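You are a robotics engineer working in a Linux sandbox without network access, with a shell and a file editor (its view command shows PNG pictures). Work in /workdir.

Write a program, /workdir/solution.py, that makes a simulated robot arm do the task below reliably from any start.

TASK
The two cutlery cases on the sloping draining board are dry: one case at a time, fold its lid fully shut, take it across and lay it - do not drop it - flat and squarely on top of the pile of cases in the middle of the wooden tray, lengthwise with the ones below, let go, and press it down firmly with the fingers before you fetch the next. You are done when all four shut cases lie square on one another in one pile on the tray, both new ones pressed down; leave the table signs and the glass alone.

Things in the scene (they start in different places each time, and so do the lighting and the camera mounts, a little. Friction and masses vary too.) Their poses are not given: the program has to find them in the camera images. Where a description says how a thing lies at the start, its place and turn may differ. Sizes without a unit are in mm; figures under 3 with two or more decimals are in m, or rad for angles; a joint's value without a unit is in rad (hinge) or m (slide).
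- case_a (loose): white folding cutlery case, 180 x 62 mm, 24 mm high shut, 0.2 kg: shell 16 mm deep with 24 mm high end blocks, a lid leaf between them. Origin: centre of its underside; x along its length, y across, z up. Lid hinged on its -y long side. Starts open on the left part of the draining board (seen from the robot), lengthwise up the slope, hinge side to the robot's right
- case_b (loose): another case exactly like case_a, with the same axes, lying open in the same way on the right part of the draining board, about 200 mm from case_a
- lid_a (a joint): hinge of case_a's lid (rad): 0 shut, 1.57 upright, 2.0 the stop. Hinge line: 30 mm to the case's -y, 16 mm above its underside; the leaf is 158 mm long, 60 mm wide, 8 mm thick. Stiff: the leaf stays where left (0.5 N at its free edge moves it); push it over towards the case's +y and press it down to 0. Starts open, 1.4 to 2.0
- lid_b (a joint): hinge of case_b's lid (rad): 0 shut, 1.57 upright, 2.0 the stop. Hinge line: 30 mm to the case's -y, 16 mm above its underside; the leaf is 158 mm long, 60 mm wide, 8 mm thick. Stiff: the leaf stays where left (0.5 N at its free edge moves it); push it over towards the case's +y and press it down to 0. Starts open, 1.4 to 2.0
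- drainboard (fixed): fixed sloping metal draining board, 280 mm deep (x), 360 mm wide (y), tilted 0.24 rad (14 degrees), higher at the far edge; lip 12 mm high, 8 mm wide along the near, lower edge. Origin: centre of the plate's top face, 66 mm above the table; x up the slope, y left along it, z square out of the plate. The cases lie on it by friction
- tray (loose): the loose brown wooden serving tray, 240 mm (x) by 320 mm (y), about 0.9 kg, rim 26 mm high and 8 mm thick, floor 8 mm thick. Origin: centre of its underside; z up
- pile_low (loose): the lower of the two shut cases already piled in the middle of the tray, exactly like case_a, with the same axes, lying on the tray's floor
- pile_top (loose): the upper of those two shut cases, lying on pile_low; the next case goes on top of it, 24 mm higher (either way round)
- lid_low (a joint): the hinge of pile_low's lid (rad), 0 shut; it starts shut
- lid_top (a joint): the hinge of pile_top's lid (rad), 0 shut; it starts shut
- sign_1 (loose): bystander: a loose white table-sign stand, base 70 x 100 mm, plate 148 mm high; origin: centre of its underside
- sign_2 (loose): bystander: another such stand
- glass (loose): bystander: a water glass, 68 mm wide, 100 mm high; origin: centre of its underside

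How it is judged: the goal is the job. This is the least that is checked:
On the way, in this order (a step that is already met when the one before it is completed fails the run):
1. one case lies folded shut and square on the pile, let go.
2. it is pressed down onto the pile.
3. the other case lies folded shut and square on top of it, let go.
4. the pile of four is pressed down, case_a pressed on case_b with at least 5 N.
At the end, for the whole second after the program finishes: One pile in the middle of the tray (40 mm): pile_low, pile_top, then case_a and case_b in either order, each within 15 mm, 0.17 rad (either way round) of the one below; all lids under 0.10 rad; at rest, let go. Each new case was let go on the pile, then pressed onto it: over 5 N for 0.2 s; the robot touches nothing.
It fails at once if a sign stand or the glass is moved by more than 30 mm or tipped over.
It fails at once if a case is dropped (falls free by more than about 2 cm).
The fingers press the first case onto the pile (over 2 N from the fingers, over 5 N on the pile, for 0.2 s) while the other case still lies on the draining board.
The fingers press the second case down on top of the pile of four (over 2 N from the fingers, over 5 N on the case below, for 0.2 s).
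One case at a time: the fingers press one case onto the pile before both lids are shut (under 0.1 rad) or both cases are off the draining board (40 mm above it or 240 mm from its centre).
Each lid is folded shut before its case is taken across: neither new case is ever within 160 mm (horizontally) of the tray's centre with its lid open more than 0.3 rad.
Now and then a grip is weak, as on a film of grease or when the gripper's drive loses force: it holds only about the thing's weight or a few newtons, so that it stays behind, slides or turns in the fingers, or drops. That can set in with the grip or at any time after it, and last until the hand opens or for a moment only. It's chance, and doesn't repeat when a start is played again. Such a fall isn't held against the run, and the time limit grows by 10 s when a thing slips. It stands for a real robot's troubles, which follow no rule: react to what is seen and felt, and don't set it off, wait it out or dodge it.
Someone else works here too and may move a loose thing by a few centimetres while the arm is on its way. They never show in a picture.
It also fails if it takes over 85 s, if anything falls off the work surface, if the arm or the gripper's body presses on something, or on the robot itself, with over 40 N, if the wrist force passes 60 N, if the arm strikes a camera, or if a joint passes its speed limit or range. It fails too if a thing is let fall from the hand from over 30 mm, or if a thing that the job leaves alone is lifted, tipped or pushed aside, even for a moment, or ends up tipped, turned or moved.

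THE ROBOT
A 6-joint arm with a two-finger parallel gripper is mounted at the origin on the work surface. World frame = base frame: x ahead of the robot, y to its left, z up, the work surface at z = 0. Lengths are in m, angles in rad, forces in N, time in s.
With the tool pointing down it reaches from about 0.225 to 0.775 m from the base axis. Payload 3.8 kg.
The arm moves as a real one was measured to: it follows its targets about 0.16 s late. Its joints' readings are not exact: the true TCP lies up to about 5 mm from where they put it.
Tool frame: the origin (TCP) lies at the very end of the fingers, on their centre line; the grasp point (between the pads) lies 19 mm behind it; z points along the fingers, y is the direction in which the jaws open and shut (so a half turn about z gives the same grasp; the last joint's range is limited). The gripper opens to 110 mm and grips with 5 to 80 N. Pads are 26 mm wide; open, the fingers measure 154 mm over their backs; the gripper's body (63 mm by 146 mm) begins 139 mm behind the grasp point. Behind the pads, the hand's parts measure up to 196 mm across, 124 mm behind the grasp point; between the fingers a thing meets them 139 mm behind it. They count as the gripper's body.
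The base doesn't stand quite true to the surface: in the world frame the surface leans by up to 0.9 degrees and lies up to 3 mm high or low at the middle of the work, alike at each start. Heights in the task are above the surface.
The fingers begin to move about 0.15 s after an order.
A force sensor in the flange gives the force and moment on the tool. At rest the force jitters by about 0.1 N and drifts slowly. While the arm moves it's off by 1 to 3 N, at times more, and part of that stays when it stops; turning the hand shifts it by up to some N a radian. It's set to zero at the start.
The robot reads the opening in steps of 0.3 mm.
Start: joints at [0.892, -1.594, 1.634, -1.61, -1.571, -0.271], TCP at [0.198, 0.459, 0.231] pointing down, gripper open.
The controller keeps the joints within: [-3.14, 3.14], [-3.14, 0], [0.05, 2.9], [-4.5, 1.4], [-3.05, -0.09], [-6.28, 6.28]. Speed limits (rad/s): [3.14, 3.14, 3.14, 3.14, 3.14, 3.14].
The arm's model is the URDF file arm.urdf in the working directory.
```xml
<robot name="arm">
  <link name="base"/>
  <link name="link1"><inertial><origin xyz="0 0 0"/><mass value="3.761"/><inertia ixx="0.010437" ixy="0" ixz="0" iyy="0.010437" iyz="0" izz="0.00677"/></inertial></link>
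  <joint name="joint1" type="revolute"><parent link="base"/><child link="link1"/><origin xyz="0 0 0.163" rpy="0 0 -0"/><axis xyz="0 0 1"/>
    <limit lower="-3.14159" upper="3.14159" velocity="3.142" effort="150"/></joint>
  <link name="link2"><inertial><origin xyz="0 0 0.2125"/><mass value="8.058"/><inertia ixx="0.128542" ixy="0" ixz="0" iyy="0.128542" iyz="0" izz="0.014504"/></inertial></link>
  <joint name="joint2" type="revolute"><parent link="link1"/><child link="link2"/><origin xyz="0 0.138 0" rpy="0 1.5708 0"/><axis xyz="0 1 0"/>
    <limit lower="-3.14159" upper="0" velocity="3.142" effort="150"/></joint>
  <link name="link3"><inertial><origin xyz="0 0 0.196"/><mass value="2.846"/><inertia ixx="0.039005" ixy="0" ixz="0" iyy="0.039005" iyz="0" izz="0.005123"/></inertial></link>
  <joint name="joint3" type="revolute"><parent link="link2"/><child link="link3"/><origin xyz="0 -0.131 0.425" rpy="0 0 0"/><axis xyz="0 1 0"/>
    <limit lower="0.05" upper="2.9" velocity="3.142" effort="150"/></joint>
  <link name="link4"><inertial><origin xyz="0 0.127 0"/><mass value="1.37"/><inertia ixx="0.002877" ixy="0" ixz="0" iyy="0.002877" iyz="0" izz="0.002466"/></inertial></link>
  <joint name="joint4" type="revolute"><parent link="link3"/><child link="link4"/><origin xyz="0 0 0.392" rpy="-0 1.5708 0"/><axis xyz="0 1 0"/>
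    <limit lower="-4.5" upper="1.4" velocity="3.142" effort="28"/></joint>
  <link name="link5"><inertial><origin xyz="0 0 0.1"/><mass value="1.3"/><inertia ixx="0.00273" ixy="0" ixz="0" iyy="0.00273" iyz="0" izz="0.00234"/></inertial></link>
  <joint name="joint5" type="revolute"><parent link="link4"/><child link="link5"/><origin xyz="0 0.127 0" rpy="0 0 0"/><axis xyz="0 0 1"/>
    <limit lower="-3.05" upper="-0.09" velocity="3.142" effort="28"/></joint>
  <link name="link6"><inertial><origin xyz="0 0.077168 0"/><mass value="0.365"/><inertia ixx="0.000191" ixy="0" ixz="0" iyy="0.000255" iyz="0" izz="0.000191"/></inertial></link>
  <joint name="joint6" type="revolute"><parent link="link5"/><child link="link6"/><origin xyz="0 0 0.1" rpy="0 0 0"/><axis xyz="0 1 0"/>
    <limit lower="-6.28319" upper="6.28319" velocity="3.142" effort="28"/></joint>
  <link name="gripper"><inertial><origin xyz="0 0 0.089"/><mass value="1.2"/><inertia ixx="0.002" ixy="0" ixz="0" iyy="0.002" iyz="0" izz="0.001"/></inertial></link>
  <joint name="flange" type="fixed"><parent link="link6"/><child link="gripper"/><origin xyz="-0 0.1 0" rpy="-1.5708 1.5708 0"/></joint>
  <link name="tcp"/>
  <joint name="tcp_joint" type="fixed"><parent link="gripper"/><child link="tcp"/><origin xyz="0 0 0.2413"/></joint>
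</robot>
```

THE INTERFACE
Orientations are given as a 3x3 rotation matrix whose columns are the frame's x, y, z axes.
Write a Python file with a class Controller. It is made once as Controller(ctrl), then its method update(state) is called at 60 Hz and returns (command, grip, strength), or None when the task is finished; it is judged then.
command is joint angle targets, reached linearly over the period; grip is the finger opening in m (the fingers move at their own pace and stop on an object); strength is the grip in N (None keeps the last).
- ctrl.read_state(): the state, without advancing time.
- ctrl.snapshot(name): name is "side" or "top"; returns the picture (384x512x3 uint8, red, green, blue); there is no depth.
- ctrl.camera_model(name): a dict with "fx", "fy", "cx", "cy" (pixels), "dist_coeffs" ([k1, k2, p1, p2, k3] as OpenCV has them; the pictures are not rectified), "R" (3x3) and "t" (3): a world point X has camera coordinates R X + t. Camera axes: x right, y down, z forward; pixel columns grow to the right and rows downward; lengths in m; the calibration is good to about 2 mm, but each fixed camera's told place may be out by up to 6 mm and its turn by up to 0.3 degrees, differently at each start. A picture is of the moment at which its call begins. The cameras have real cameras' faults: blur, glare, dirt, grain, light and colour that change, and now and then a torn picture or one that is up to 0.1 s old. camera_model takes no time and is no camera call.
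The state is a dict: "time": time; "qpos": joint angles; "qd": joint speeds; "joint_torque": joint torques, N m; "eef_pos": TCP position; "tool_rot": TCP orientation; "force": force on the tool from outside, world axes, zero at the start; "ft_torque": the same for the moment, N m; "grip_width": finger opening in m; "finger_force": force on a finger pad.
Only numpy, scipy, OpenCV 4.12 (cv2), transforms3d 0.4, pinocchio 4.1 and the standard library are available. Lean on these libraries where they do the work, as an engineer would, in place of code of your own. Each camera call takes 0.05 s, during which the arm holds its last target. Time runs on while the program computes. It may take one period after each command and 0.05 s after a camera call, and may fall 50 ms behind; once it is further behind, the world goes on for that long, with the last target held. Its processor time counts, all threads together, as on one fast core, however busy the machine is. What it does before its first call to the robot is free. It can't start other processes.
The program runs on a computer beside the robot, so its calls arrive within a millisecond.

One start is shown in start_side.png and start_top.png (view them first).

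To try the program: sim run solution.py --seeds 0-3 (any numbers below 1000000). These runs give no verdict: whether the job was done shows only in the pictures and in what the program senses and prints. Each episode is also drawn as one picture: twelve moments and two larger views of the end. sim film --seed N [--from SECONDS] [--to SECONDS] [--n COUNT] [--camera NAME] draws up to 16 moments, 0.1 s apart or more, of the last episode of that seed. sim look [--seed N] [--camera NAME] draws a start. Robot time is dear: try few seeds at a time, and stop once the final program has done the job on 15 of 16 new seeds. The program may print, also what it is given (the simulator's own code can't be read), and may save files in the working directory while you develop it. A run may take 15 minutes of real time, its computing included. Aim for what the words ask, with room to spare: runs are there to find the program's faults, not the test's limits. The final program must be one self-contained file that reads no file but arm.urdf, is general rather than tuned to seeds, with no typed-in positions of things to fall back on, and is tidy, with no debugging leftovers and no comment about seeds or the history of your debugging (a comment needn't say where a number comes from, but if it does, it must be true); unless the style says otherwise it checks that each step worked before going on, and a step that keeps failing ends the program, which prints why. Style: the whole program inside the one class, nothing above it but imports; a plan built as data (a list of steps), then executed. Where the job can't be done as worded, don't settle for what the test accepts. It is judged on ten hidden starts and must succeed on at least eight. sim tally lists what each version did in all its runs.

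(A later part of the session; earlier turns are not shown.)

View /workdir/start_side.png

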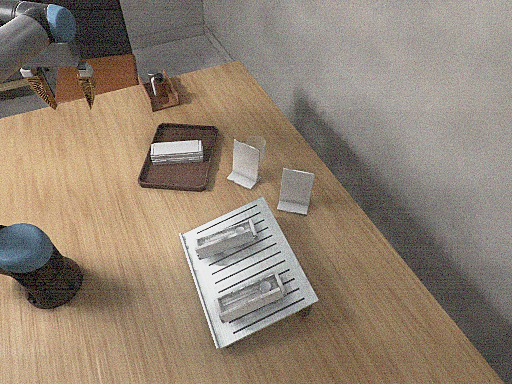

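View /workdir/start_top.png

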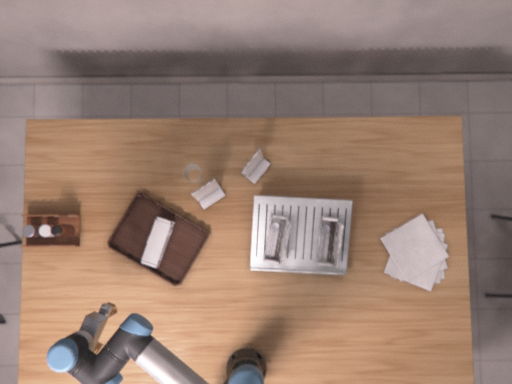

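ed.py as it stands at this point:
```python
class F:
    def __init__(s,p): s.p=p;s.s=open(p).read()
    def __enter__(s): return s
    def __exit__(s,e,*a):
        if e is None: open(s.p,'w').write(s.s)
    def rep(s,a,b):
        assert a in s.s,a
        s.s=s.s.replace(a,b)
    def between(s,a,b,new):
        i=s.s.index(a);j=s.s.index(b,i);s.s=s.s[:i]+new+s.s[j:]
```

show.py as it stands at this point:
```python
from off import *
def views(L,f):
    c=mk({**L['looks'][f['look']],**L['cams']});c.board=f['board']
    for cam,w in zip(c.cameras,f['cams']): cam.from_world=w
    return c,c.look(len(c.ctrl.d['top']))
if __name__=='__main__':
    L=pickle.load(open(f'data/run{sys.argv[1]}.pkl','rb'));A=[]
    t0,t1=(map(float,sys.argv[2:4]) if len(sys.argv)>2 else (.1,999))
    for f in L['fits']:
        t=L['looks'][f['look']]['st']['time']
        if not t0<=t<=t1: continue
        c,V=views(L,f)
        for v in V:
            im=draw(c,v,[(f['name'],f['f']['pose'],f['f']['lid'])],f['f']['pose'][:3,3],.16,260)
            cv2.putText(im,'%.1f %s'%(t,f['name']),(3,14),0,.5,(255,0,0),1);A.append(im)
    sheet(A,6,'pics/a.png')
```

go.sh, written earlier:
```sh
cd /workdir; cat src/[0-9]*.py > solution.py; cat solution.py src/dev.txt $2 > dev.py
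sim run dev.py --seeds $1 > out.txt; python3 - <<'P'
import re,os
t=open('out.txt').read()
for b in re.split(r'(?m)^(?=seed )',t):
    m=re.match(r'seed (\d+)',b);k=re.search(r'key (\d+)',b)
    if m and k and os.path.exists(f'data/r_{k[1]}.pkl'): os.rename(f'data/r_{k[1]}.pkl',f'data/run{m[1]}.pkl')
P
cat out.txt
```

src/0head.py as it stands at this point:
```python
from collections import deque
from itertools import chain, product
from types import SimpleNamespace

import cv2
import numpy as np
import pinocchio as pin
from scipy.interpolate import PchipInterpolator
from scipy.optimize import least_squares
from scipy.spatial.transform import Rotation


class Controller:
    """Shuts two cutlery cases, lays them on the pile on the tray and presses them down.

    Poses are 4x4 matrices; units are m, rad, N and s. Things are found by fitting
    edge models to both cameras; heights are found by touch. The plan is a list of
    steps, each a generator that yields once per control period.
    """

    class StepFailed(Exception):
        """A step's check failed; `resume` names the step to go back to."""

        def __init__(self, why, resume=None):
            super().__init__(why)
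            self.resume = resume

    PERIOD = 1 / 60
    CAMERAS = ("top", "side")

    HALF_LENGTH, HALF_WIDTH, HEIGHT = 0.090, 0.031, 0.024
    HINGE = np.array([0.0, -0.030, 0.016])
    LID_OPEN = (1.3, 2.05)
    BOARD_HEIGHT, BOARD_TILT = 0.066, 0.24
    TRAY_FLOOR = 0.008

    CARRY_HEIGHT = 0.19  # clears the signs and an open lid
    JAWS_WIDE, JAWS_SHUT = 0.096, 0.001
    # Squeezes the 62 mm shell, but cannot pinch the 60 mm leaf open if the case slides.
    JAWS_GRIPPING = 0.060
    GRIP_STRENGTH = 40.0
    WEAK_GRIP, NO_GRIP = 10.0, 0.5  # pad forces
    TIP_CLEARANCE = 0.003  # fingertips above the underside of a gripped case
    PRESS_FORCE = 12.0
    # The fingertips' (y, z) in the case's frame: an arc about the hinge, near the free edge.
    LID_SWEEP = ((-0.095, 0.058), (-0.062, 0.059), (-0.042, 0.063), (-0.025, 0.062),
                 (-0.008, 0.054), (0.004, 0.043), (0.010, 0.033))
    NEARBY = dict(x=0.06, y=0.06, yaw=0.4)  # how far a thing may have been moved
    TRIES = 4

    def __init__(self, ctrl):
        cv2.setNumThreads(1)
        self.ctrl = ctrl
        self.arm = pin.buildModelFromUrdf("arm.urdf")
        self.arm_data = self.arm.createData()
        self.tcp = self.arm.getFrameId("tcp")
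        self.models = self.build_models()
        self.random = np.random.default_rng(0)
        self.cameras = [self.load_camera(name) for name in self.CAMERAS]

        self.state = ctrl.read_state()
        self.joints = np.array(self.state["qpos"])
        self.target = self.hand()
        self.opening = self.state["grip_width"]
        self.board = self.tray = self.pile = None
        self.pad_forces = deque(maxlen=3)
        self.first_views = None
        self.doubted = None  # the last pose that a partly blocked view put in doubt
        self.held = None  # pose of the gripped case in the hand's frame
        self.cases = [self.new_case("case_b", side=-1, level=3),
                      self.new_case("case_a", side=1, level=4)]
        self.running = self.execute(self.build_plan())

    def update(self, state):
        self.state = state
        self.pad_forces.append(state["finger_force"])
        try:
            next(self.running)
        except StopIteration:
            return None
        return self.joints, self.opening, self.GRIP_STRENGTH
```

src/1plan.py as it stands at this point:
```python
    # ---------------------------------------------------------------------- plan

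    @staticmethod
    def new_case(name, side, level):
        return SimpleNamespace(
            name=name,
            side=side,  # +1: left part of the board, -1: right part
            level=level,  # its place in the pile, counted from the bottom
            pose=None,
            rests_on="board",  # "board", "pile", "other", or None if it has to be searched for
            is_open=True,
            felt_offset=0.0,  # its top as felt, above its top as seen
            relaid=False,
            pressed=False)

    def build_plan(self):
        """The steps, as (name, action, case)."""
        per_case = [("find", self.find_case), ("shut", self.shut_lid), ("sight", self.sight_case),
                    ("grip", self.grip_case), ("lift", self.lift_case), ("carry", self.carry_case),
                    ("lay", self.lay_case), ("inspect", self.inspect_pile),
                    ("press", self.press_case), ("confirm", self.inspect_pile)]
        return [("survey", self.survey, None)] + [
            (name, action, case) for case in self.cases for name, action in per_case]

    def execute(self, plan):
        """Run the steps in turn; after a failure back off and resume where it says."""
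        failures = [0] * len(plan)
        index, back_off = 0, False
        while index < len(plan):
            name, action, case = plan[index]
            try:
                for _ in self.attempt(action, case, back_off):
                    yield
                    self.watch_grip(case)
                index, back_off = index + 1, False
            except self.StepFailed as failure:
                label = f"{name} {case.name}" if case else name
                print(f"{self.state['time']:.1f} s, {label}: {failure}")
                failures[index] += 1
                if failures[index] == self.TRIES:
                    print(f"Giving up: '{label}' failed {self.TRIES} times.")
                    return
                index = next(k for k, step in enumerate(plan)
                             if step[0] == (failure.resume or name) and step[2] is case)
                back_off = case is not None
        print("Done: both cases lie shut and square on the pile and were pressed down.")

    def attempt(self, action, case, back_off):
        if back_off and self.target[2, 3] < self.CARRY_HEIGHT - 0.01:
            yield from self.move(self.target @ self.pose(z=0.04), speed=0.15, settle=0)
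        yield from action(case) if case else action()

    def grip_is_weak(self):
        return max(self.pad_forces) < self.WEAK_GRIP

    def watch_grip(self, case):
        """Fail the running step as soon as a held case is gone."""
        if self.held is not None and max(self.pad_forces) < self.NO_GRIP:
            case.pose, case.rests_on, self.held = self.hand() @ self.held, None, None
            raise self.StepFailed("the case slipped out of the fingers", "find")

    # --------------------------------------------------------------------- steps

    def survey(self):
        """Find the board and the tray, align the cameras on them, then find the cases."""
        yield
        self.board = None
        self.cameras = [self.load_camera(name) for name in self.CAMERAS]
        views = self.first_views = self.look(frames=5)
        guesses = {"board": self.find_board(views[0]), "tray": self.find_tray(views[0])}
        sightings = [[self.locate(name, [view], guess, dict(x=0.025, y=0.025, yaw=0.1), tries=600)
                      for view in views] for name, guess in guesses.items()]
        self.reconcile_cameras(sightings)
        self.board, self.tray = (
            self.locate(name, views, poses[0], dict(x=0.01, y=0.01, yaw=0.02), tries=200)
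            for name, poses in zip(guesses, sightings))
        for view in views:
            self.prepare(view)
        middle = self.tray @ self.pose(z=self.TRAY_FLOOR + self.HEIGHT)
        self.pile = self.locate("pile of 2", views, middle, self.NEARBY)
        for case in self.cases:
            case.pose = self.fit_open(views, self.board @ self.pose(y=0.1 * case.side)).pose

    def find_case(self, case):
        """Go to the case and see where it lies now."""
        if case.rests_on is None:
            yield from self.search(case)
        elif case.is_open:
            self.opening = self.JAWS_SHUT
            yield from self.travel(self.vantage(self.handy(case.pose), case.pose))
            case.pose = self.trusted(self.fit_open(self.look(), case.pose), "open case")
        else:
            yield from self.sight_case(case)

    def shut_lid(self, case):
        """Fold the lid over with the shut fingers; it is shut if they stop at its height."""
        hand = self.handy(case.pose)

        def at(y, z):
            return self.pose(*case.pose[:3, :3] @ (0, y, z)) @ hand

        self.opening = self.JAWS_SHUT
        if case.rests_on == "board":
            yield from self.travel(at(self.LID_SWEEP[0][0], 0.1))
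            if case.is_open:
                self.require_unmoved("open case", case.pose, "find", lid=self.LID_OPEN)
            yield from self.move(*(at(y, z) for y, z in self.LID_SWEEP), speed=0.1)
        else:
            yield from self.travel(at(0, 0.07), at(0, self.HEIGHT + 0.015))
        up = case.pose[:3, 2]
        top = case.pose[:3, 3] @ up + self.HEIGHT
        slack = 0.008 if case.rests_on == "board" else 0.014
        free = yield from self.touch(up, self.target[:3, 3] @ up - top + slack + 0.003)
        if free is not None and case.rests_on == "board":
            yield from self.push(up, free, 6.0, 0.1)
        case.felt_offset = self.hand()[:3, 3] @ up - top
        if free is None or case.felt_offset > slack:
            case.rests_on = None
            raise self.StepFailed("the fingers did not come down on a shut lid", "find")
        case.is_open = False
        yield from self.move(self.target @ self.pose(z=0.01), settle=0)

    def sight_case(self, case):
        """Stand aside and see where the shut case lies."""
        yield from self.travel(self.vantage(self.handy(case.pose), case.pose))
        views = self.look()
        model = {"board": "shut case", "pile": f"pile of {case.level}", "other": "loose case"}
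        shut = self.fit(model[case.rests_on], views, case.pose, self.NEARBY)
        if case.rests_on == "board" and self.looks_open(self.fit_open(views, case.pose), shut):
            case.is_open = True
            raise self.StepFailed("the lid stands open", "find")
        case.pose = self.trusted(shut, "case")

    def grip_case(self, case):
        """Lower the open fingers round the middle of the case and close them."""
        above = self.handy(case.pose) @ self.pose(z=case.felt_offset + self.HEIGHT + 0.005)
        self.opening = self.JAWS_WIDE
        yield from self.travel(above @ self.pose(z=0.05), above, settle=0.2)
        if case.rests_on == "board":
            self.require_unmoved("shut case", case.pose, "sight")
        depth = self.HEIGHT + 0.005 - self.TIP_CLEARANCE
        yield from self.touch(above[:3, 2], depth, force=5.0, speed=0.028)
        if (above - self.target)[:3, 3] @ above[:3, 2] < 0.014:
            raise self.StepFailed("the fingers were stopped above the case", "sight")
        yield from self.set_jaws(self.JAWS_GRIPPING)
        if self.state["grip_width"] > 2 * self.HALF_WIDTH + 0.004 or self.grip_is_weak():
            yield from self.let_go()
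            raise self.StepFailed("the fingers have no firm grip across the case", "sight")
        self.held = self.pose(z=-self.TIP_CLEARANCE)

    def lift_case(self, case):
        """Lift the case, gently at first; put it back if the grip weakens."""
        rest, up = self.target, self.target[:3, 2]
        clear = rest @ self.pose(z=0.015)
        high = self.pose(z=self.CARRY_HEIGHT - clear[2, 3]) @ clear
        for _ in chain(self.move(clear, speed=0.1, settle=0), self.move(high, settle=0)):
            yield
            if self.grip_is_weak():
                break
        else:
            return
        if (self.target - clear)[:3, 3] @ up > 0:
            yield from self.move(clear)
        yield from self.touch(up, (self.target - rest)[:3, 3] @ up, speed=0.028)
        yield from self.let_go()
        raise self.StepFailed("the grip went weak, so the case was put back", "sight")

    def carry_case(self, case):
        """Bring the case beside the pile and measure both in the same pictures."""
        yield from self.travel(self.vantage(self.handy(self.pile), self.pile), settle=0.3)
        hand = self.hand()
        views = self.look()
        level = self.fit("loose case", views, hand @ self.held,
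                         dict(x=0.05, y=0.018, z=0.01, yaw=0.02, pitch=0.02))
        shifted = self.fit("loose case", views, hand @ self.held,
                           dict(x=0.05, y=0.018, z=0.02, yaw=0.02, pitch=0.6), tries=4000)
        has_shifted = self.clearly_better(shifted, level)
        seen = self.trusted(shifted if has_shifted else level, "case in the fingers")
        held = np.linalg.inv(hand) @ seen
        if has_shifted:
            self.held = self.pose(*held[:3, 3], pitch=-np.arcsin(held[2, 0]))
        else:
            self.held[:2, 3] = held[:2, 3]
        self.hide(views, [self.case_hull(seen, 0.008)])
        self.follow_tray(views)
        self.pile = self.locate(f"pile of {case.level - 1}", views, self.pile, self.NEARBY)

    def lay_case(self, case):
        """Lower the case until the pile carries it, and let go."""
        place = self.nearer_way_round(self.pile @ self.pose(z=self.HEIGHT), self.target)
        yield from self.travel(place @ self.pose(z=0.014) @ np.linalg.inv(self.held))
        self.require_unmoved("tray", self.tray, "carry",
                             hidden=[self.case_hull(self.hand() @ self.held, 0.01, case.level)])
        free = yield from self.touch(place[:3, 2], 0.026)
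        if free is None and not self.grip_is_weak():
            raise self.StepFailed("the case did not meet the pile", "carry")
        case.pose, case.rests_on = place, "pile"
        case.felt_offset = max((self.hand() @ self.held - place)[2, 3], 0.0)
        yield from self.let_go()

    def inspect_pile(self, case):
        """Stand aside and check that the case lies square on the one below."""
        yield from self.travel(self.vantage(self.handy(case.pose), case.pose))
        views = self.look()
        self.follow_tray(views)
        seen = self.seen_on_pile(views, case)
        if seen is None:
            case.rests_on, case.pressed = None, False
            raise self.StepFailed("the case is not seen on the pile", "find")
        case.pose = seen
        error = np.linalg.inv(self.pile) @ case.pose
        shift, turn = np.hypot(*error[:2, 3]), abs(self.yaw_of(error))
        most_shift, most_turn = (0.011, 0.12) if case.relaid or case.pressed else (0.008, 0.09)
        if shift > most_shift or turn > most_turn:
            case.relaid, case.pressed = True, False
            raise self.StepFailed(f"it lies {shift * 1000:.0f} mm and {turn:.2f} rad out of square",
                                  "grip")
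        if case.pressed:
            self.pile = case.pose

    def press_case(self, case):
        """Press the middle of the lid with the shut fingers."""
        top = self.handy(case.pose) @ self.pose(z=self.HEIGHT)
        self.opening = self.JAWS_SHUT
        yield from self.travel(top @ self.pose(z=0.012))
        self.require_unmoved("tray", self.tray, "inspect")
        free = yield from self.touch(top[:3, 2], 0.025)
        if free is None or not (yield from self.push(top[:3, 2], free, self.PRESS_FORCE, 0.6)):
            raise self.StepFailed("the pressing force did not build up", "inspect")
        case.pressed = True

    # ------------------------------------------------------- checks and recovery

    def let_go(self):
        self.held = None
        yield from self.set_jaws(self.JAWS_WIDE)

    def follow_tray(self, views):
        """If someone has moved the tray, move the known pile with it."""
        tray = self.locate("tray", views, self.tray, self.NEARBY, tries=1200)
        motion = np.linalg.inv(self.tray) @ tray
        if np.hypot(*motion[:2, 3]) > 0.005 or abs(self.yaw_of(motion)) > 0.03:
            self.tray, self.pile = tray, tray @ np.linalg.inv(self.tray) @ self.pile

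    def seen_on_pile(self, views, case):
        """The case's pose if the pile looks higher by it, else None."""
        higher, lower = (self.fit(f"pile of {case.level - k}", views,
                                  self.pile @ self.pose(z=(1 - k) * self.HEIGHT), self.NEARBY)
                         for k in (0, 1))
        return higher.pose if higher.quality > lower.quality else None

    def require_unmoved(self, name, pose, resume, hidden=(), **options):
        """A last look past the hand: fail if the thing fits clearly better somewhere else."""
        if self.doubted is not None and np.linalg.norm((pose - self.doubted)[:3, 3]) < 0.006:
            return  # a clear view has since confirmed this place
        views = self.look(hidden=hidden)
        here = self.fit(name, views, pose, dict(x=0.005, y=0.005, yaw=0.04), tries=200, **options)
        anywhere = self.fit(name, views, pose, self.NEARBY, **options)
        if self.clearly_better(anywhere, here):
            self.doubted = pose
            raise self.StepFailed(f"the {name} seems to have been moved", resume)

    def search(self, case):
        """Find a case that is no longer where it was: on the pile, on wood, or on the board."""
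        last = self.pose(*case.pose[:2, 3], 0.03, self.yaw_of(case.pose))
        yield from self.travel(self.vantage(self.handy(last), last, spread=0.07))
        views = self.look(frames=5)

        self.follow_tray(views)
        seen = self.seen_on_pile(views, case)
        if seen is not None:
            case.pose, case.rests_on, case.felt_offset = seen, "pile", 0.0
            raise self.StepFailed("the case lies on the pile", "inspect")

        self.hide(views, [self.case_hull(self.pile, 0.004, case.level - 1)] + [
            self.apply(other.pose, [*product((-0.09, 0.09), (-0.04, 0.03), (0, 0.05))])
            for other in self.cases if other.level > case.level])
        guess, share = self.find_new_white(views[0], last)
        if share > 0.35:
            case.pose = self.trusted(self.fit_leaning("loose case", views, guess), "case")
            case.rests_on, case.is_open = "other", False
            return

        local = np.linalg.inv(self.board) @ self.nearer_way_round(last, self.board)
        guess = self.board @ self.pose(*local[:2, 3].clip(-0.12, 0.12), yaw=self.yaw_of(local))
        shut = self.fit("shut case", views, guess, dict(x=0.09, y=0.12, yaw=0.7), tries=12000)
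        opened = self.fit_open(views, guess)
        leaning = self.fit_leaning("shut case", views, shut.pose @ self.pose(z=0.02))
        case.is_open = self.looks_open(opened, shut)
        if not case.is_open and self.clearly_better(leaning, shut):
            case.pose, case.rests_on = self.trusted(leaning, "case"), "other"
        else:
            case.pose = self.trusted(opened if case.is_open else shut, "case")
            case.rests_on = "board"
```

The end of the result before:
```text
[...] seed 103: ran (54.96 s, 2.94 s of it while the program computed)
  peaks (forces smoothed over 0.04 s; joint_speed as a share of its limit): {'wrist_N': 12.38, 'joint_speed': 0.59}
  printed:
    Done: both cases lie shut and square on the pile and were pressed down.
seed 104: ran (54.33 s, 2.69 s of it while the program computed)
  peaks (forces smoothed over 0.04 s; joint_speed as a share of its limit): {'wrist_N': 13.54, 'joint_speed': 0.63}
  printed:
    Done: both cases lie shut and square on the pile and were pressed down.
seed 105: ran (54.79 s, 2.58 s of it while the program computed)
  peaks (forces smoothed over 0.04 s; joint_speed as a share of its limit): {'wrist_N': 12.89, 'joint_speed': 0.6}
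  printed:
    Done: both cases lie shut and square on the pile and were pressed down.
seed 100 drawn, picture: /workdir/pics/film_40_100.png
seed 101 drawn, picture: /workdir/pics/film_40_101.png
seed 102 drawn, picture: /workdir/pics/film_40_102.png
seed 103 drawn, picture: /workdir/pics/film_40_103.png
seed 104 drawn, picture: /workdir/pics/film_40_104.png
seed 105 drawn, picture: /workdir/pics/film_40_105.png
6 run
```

```bash
cd /workdir; sim run solution.py --seeds 106-110 | grep -v drawn; sim run solution.py --seeds 111-115 | grep -v drawn; cat > ends.py <<'E'
import cv2,glob,sys,numpy as np
A=[]
for s in range(int(sys.argv[1]),int(sys.argv[2])+1):
    im=cv2.imread(sorted(glob.glob(f'pics/film_*_{s}.png'))[-1])
    a=cv2.resize(im[30:215,40:230],(380,370),interpolation=cv2.INTER_CUBIC);b=im[735:1105,680:1060]
    t=np.hstack([a,b]);cv2.putText(t,str(s),(5,360),0,.7,(0,0,255),2);A.append(t)
cv2.imwrite(sys.argv[3],np.vstack([np.hstack(A[i:i+2]) for i in range(0,len(A),2)]))
E
python3 ends.py 100 107 pics/a.png; python3 ends.py 108 115 pics/b.png
```

View /workdir/pics/a.png

View /workdir/pics/b.png

```text
seed 106: ran (54.02 s, 2.85 s of it while the program computed)
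  peaks (forces smoothed over 0.04 s; joint_speed as a share of its limit): {'wrist_N': 12.65, 'joint_speed': 0.62}
  printed:
    Done: both cases lie shut and square on the pile and were pressed down.
seed 107: ran (54.67 s, 3.1 s of it while the program computed)
  peaks (forces smoothed over 0.04 s; joint_speed as a share of its limit): {'wrist_N': 13.9, 'joint_speed': 0.65}
  printed:
    Done: both cases lie shut and square on the pile and were pressed down.
seed 108: ran (54.64 s, 3.08 s of it while the program computed)
  peaks (forces smoothed over 0.04 s; joint_speed as a share of its limit): {'wrist_N': 12.76, 'joint_speed': 0.68}
  printed:
    Done: both cases lie shut and square on the pile and were pressed down.
seed 109: ran (56.57 s, 3.33 s of it while the program computed)
  peaks (forces smoothed over 0.04 s; joint_speed as a share of its limit): {'wrist_N': 12.85, 'joint_speed': 0.57}
  printed:
    Done: both cases lie shut and square on the pile and were pressed down.
seed 110: ran (76.83 s, 3.51 s of it while the program computed)
  peaks (forces smoothed over 0.04 s; joint_speed as a share of its limit): {'wrist_N': 12.93, 'joint_speed': 0.63}
  printed:
    23.4 s, inspect case_b: it lies 10 mm and 0.00 rad out of square
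    60.4 s, inspect case_a: it lies 12 mm and 0.00 rad out of square
    Done: both cases lie shut and square on the pile and were pressed down.
5 run
seed 111: ran (55.73 s, 2.91 s of it while the program computed)
  peaks (forces smoothed over 0.04 s; joint_speed as a share of its limit): {'wrist_N': 12.41, 'joint_speed': 0.65}
  printed:
    Done: both cases lie shut and square on the pile and were pressed down.
seed 112: ran (54.29 s, 2.91 s of it while the program computed)
  peaks (forces smoothed over 0.04 s; joint_speed as a share of its limit): {'wrist_N': 13.55, 'joint_speed': 0.64}
  printed:
    Done: both cases lie shut and square on the pile and were pressed down.
seed 113: ran (53.74 s, 2.76 s of it while the program computed)
  peaks (forces smoothed over 0.04 s; joint_speed as a share of its limit): {'wrist_N': 13.38, 'joint_speed': 0.62}
  printed:
    Done: both cases lie shut and square on the pile and were pressed down.
seed 114: ran (56.13 s, 2.86 s of it while the program computed)
  peaks (forces smoothed over 0.04 s; joint_speed as a share of its limit): {'wrist_N': 12.72, 'joint_speed': 0.57}
  printed:
    Done: both cases lie shut and square on the pile and were pressed down.
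seed 115: ran (56.97 s, 3.28 s of it while the program computed)
  peaks (forces smoothed over 0.04 s; joint_speed as a share of its limit): {'wrist_N': 12.87, 'joint_speed': 0.66}
  printed:
    Done: both cases lie shut and square on the pile and were pressed down.
5 run
```

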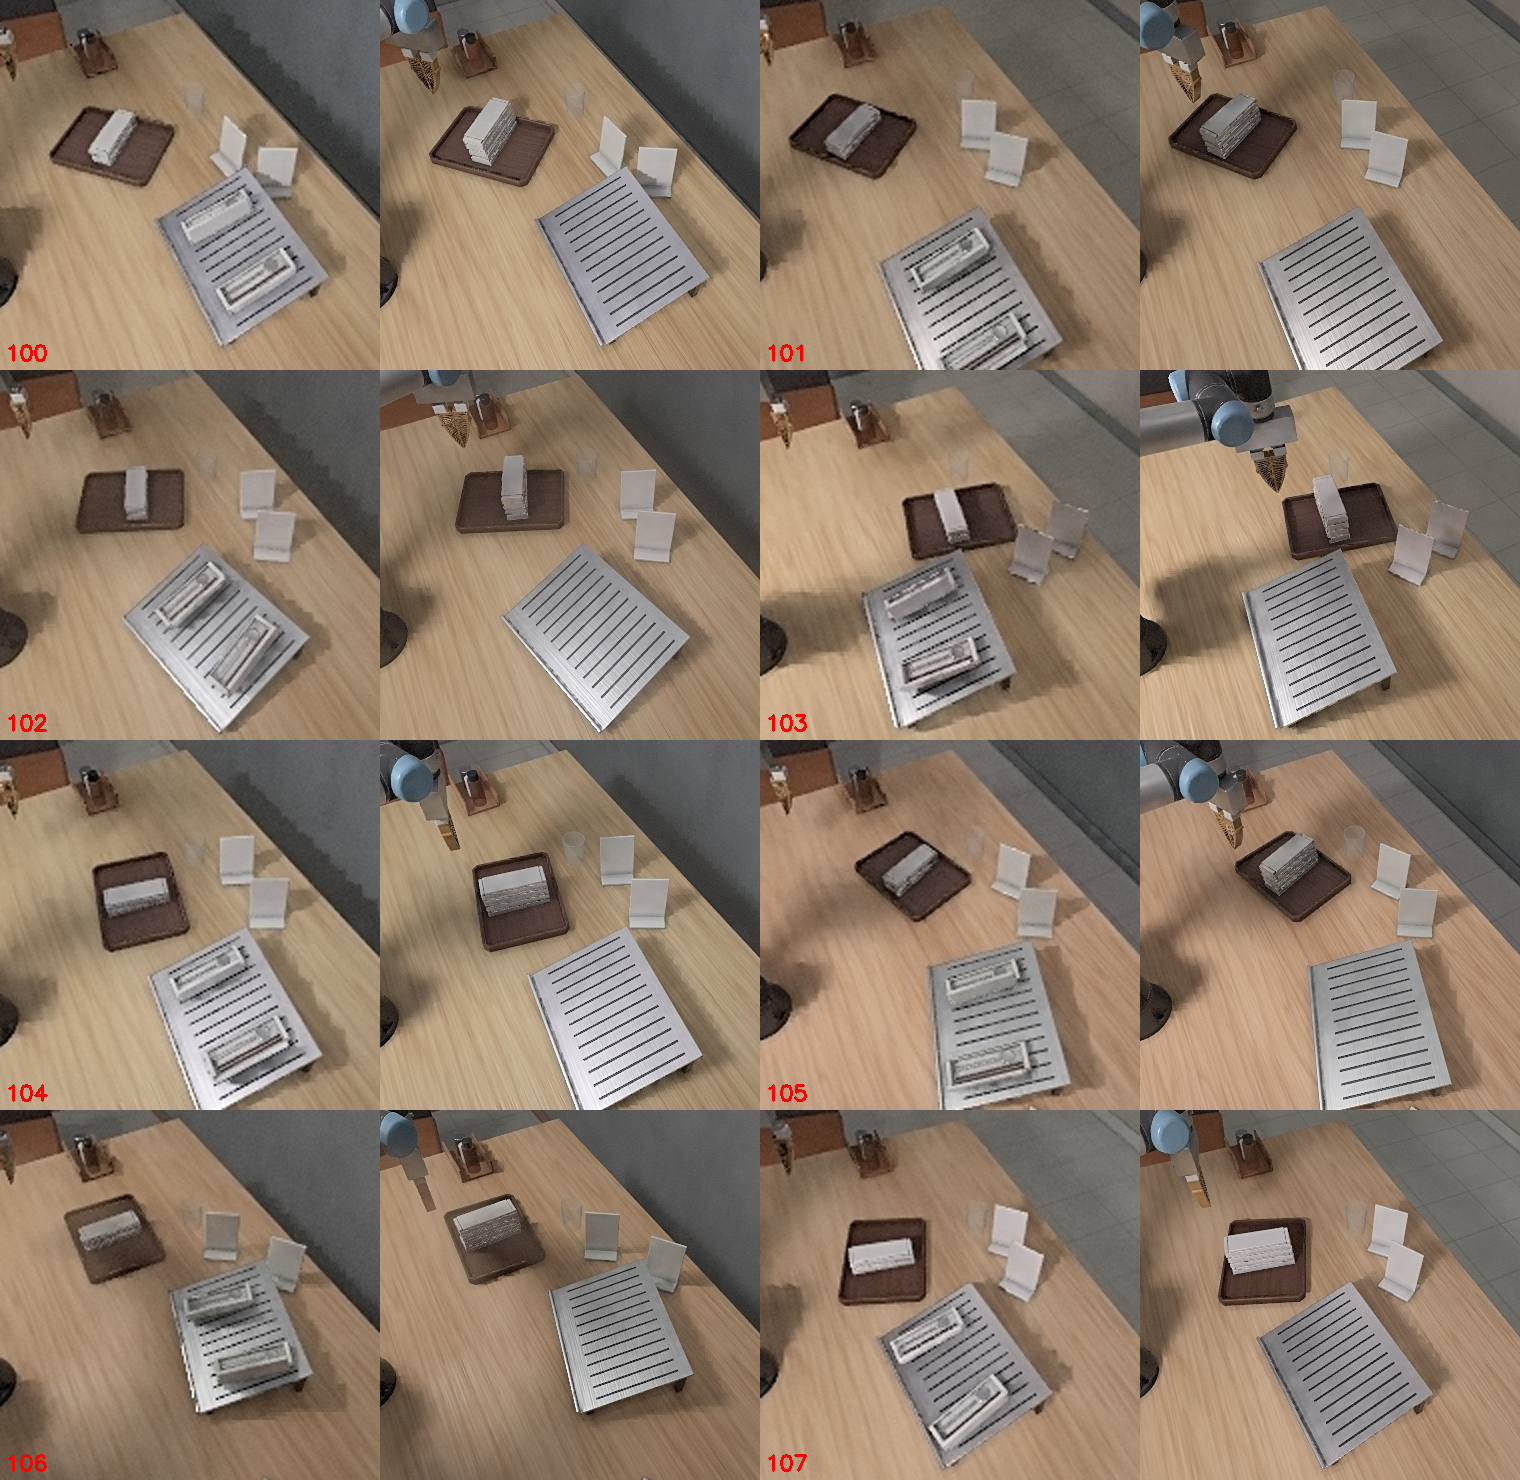

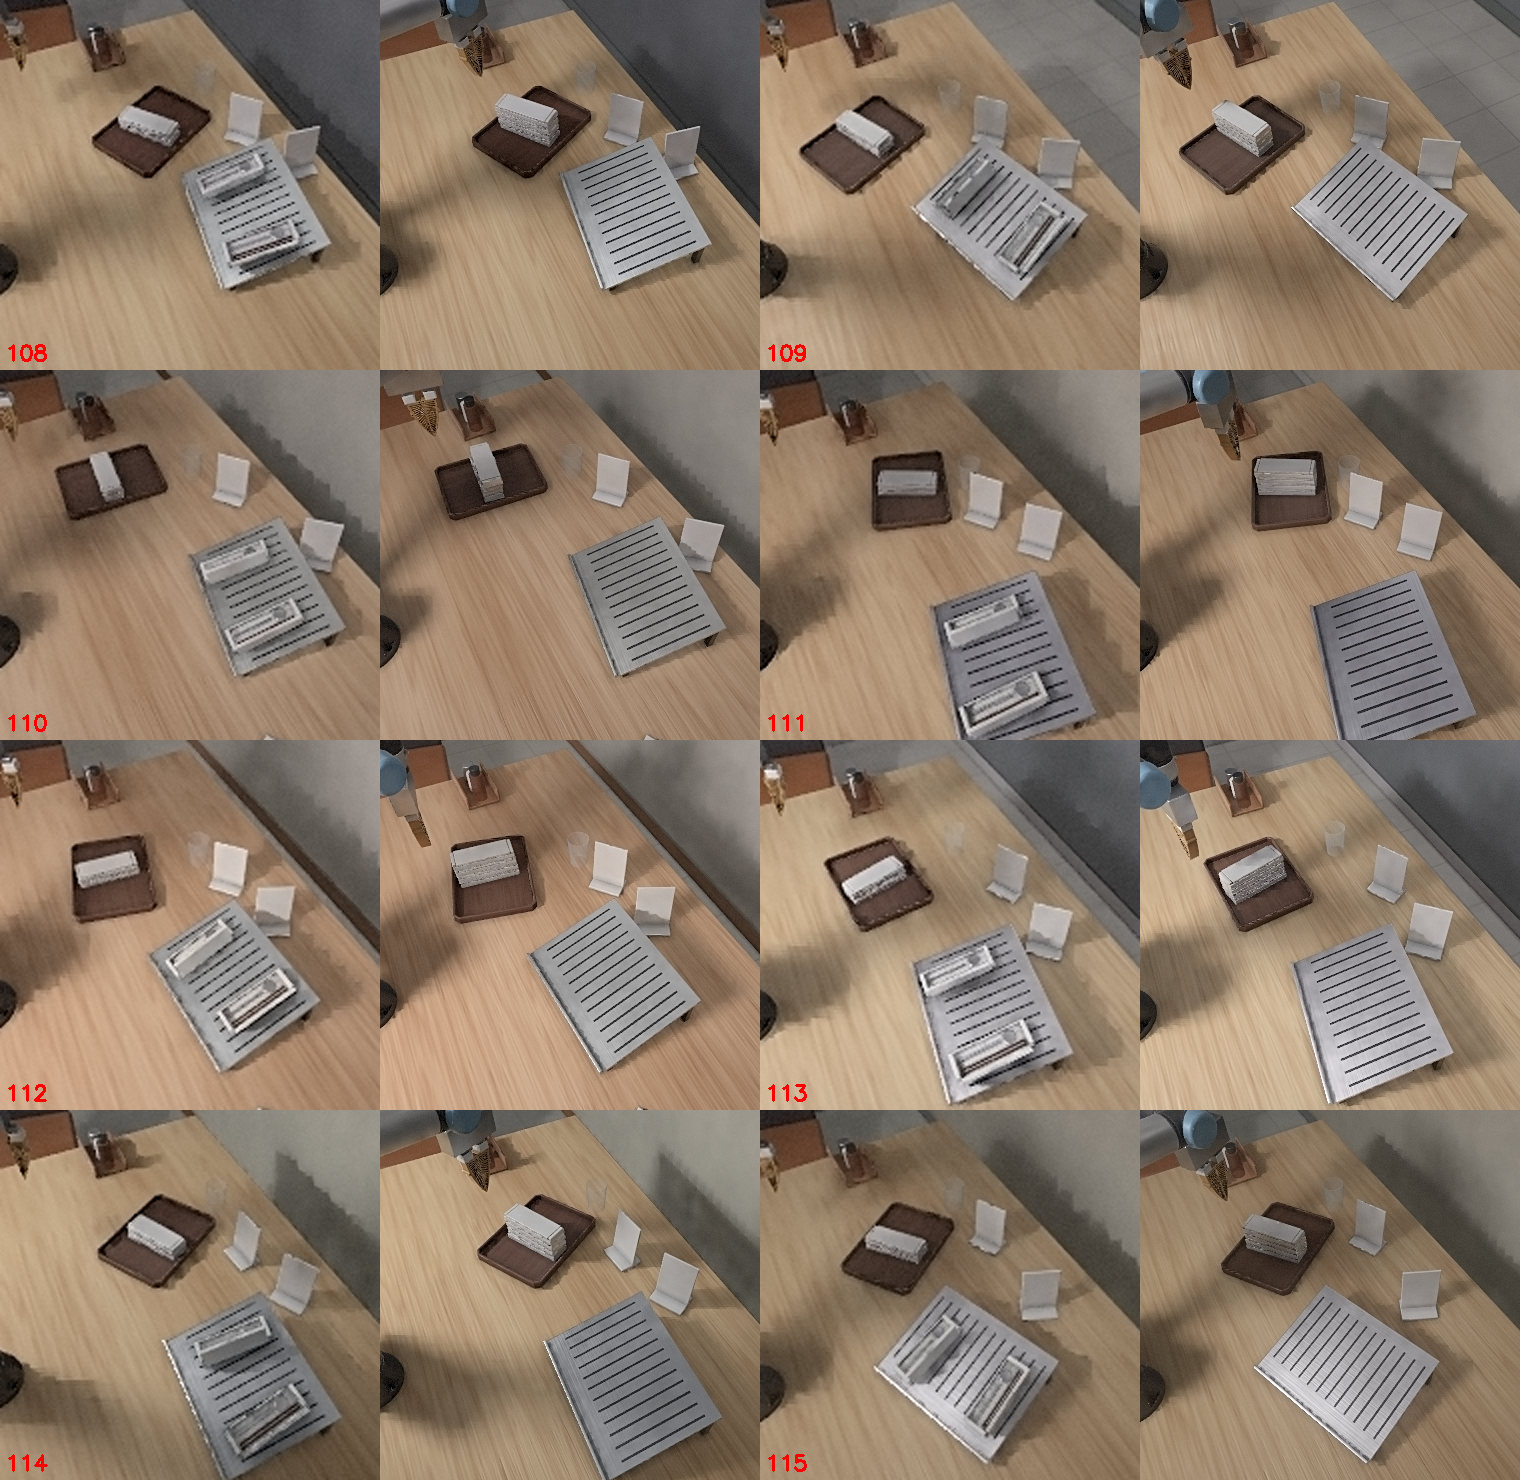

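```bash
cd /workdir; python3 - <<'E'
from ed import F
with F('src/0head.py') as f:
    f.between('    JAWS_WIDE,','    TIP_CLEARANCE','''    JAWS_WIDE, JAWS_GRIPPING, JAWS_SHUT = 0.096, 0.050, 0.001
    LEAF_WIDTH = 0.060
    GRIP_STRENGTH = 40.0
    WEAK_GRIP, NO_GRIP = 25.0, 0.5  # pad forces
''')
with F('src/1plan.py') as f:
    f.between('    def grip_is_weak','    # -----','''    def grip_is_weak(self):
        """Whether the pads press too little, or have slid off the shell onto the leaf."""
        return (max(self.pad_forces) < self.WEAK_GRIP
                or self.state["grip_width"] < self.LEAF_WIDTH - 0.003)

    def watch_grip(self, case):
        """React to a weakening grip; fail the running step as soon as the case is gone."""
        if self.held is None:
            return
        if self.grip_is_weak():
            # Still squeezes the shell, but cannot lever the leaf open if the case slides.
            self.opening = self.LEAF_WIDTH
        if max(self.pad_forces) < self.NO_GRIP:
            case.pose, case.rests_on, self.held = self.hand() @ self.held, None, None
            raise self.StepFailed("the case slipped out of the fingers", "find")

''')
    f.rep('''        if self.grip_is_weak():
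            # Still''','''        if self.grip_is_weak() and self.opening < self.LEAF_WIDTH:
            print(f"{self.state['time']:.1f} s: the grip on {case.name} is weak")
            # Still''')
E
bash go.sh 110; python3 show.py 110 15 36
```

View /workdir/pics/a.png

```text
seed 110: ran (83.31 s, 4.03 s of it while the program computed)
  peaks (forces smoothed over 0.04 s; joint_speed as a share of its limit): {'wrist_N': 12.75, 'joint_speed': 0.63}
  printed:
    key 85946
       10.8 fit shut case d [-0.4 -1.3 -0. ] [-0.05  0.    0.  ] lid 0.00 m 9.2 seen 64 q 0.14
       12.4 fit shut case d [-0.5 -0.6  0. ] [0.01 0.   0.  ] lid 0.00 m 6.6 seen 42 q 0.16
       12.4 fit shut case d [-0.5 -0.6  0. ] [0.01 0.   0.  ] lid 0.00 m 6.6 seen 42 q 0.16
       18.3 fit loose case d [ -1.3   7.4 -10. ] [ 0.02 -0.   -0.  ] lid 0.00 m 15.9 seen 33 q 0.49
       18.3 fit loose case d [  6.6   8.1 -16.2] [ 0.02 -0.01  0.  ] lid 0.00 m 16.1 seen 33 q 0.49
       18.3 fit pile of 2 d [0.6 0.5 0. ] [0. 0. 0.] lid 0.00 m 22.5 seen 57 q 0.40
       pad force [40.4 40.4 40.4 40.4]
       23.4 fit pile of 3 d [-11.5  -2.5   0. ] [-0.  0.  0.] lid 0.00 m 21.2 seen 57 q 0.37
       23.4 fit pile of 2 d [ 0.8 -2.   0. ] [-0.  0.  0.] lid 0.00 m 17.2 seen 57 q 0.30
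    23.4 s, inspect case_b: it lies 12 mm and 0.00 rad out of square
    26.6 s: the grip on case_b is weak
       pad force [ 6.6  6.6 10.6 41.2]
    27.6 s, lift case_b: the grip went weak, so the case was put back
       29.2 fit pile of 3 d [0.2 3.6 0. ] [0. 0. 0.] lid 0.00 m 21.4 seen 57 q 0.38
       34.0 fit loose case d [  9.9   8.1 -10. ] [0.02 0.02 0.  ] lid 0.00 m 16.0 seen 33 q 0.48
       34.0 fit loose case d [ 10.7   9.  -10.6] [ 0.02  0.01 -0.  ] lid 0.00 m 15.9 seen 34 q 0.47
       34.0 fit pile of 2 d [-0.2 -0.1  0. ] [-0.  0.  0.] lid 0.00 m 22.8 seen 57 q 0.40
       pad force [40.1 40.3 40.3 40.9]
       39.1 fit pile of 3 d [-10.1  -2.3   0. ] [-0.  0.  0.] lid 0.00 m 21.2 seen 57 q 0.37
       39.1 fit pile of 2 d [ 3.5 -2.5  0. ] [-0.  0.  0.] lid 0.00 m 16.5 seen 57 q 0.29
       44.6 fit pile of 3 d [-10.4  -2.1   0. ] [-0.  0.  0.] lid 0.00 m 21.4 seen 57 q 0.38
       44.6 fit pile of 2 d [ 3.  -2.5  0. ] [-0.  0.  0.] lid 0.00 m 16.4 seen 57 q 0.29
       54.9 fit shut case d [-0.1 -0.8  0. ] [-0.02  0.    0.  ] lid 0.00 m 8.1 seen 65 q 0.12
       54.9 fit open case d [-1.   6.5 -0. ] [0. 0. 0.] lid 1.30 m 4.0 seen 54 q 0.08
       56.3 fit shut case d [ 0.3 -0.2 -0. ] [0. 0. 0.] lid 0.00 m 6.6 seen 43 q 0.15
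       56.3 fit shut case d [ 0.4 -0.1 -0. ] [ 0.  0. -0.] lid 0.00 m 6.6 seen 43 q 0.15
       61.8 fit loose case d [  0.8   7.4 -10. ] [ 0.02 -0.    0.  ] lid 0.00 m 15.5 seen 33 q 0.48
       61.8 fit loose case d [  4.    8.2 -13.1] [0.02 0.   0.  ] lid 0.00 m 15.6 seen 33 q 0.47
       61.8 fit pile of 3 d [ 0.4 -0.7  0. ] [-0.  0.  0.] lid 0.00 m 22.0 seen 57 q 0.39
       pad force [41.  41.  41.  41.4]
       66.6 fit pile of 4 d [-10.9  -1.1   0. ] [-0.  0.  0.] lid 0.00 m 18.7 seen 57 q 0.33
       66.6 fit pile of 3 d [ 4.2 -1.9  0. ] [-0.  0.  0.] lid 0.00 m 15.1 seen 57 q 0.27
    66.6 s, inspect case_a: it lies 11 mm and 0.00 rad out of square
       71.3 fit loose case d [-1.1  2.2 -1.4] [-0.01  0.01  0.  ] lid 0.00 m 15.2 seen 30 q 0.50
       71.3 fit loose case d [-1.   2.2 -1.6] [-0.02  0.01  0.  ] lid 0.00 m 15.1 seen 30 q 0.50
       71.3 fit pile of 3 d [ 0.1 -0.1  0. ] [0. 0. 0.] lid 0.00 m 21.7 seen 57 q 0.38
       pad force [40.5 40.5 40.5 41. ]
       76.3 fit pile of 4 d [-1.3  1.7  0. ] [0. 0. 0.] lid 0.00 m 21.8 seen 57 q 0.38
       76.3 fit pile of 3 d [12.3  2.1  0. ] [0. 0. 0.] lid 0.00 m 16.8 seen 57 q 0.30
       81.6 fit pile of 4 d [-1.1  1.9  0. ] [0. 0. 0.] lid 0.00 m 22.1 seen 57 q 0.39
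       81.6 fit pile of 3 d [12.1  1.8  0. ] [0. 0. 0.] lid 0.00 m 16.9 seen 57 q 0.30
    Done: both cases lie shut and square on the pile and were pressed down.
seed 110 drawn, picture: /workdir/pics/film_51_110.png
1 run
```

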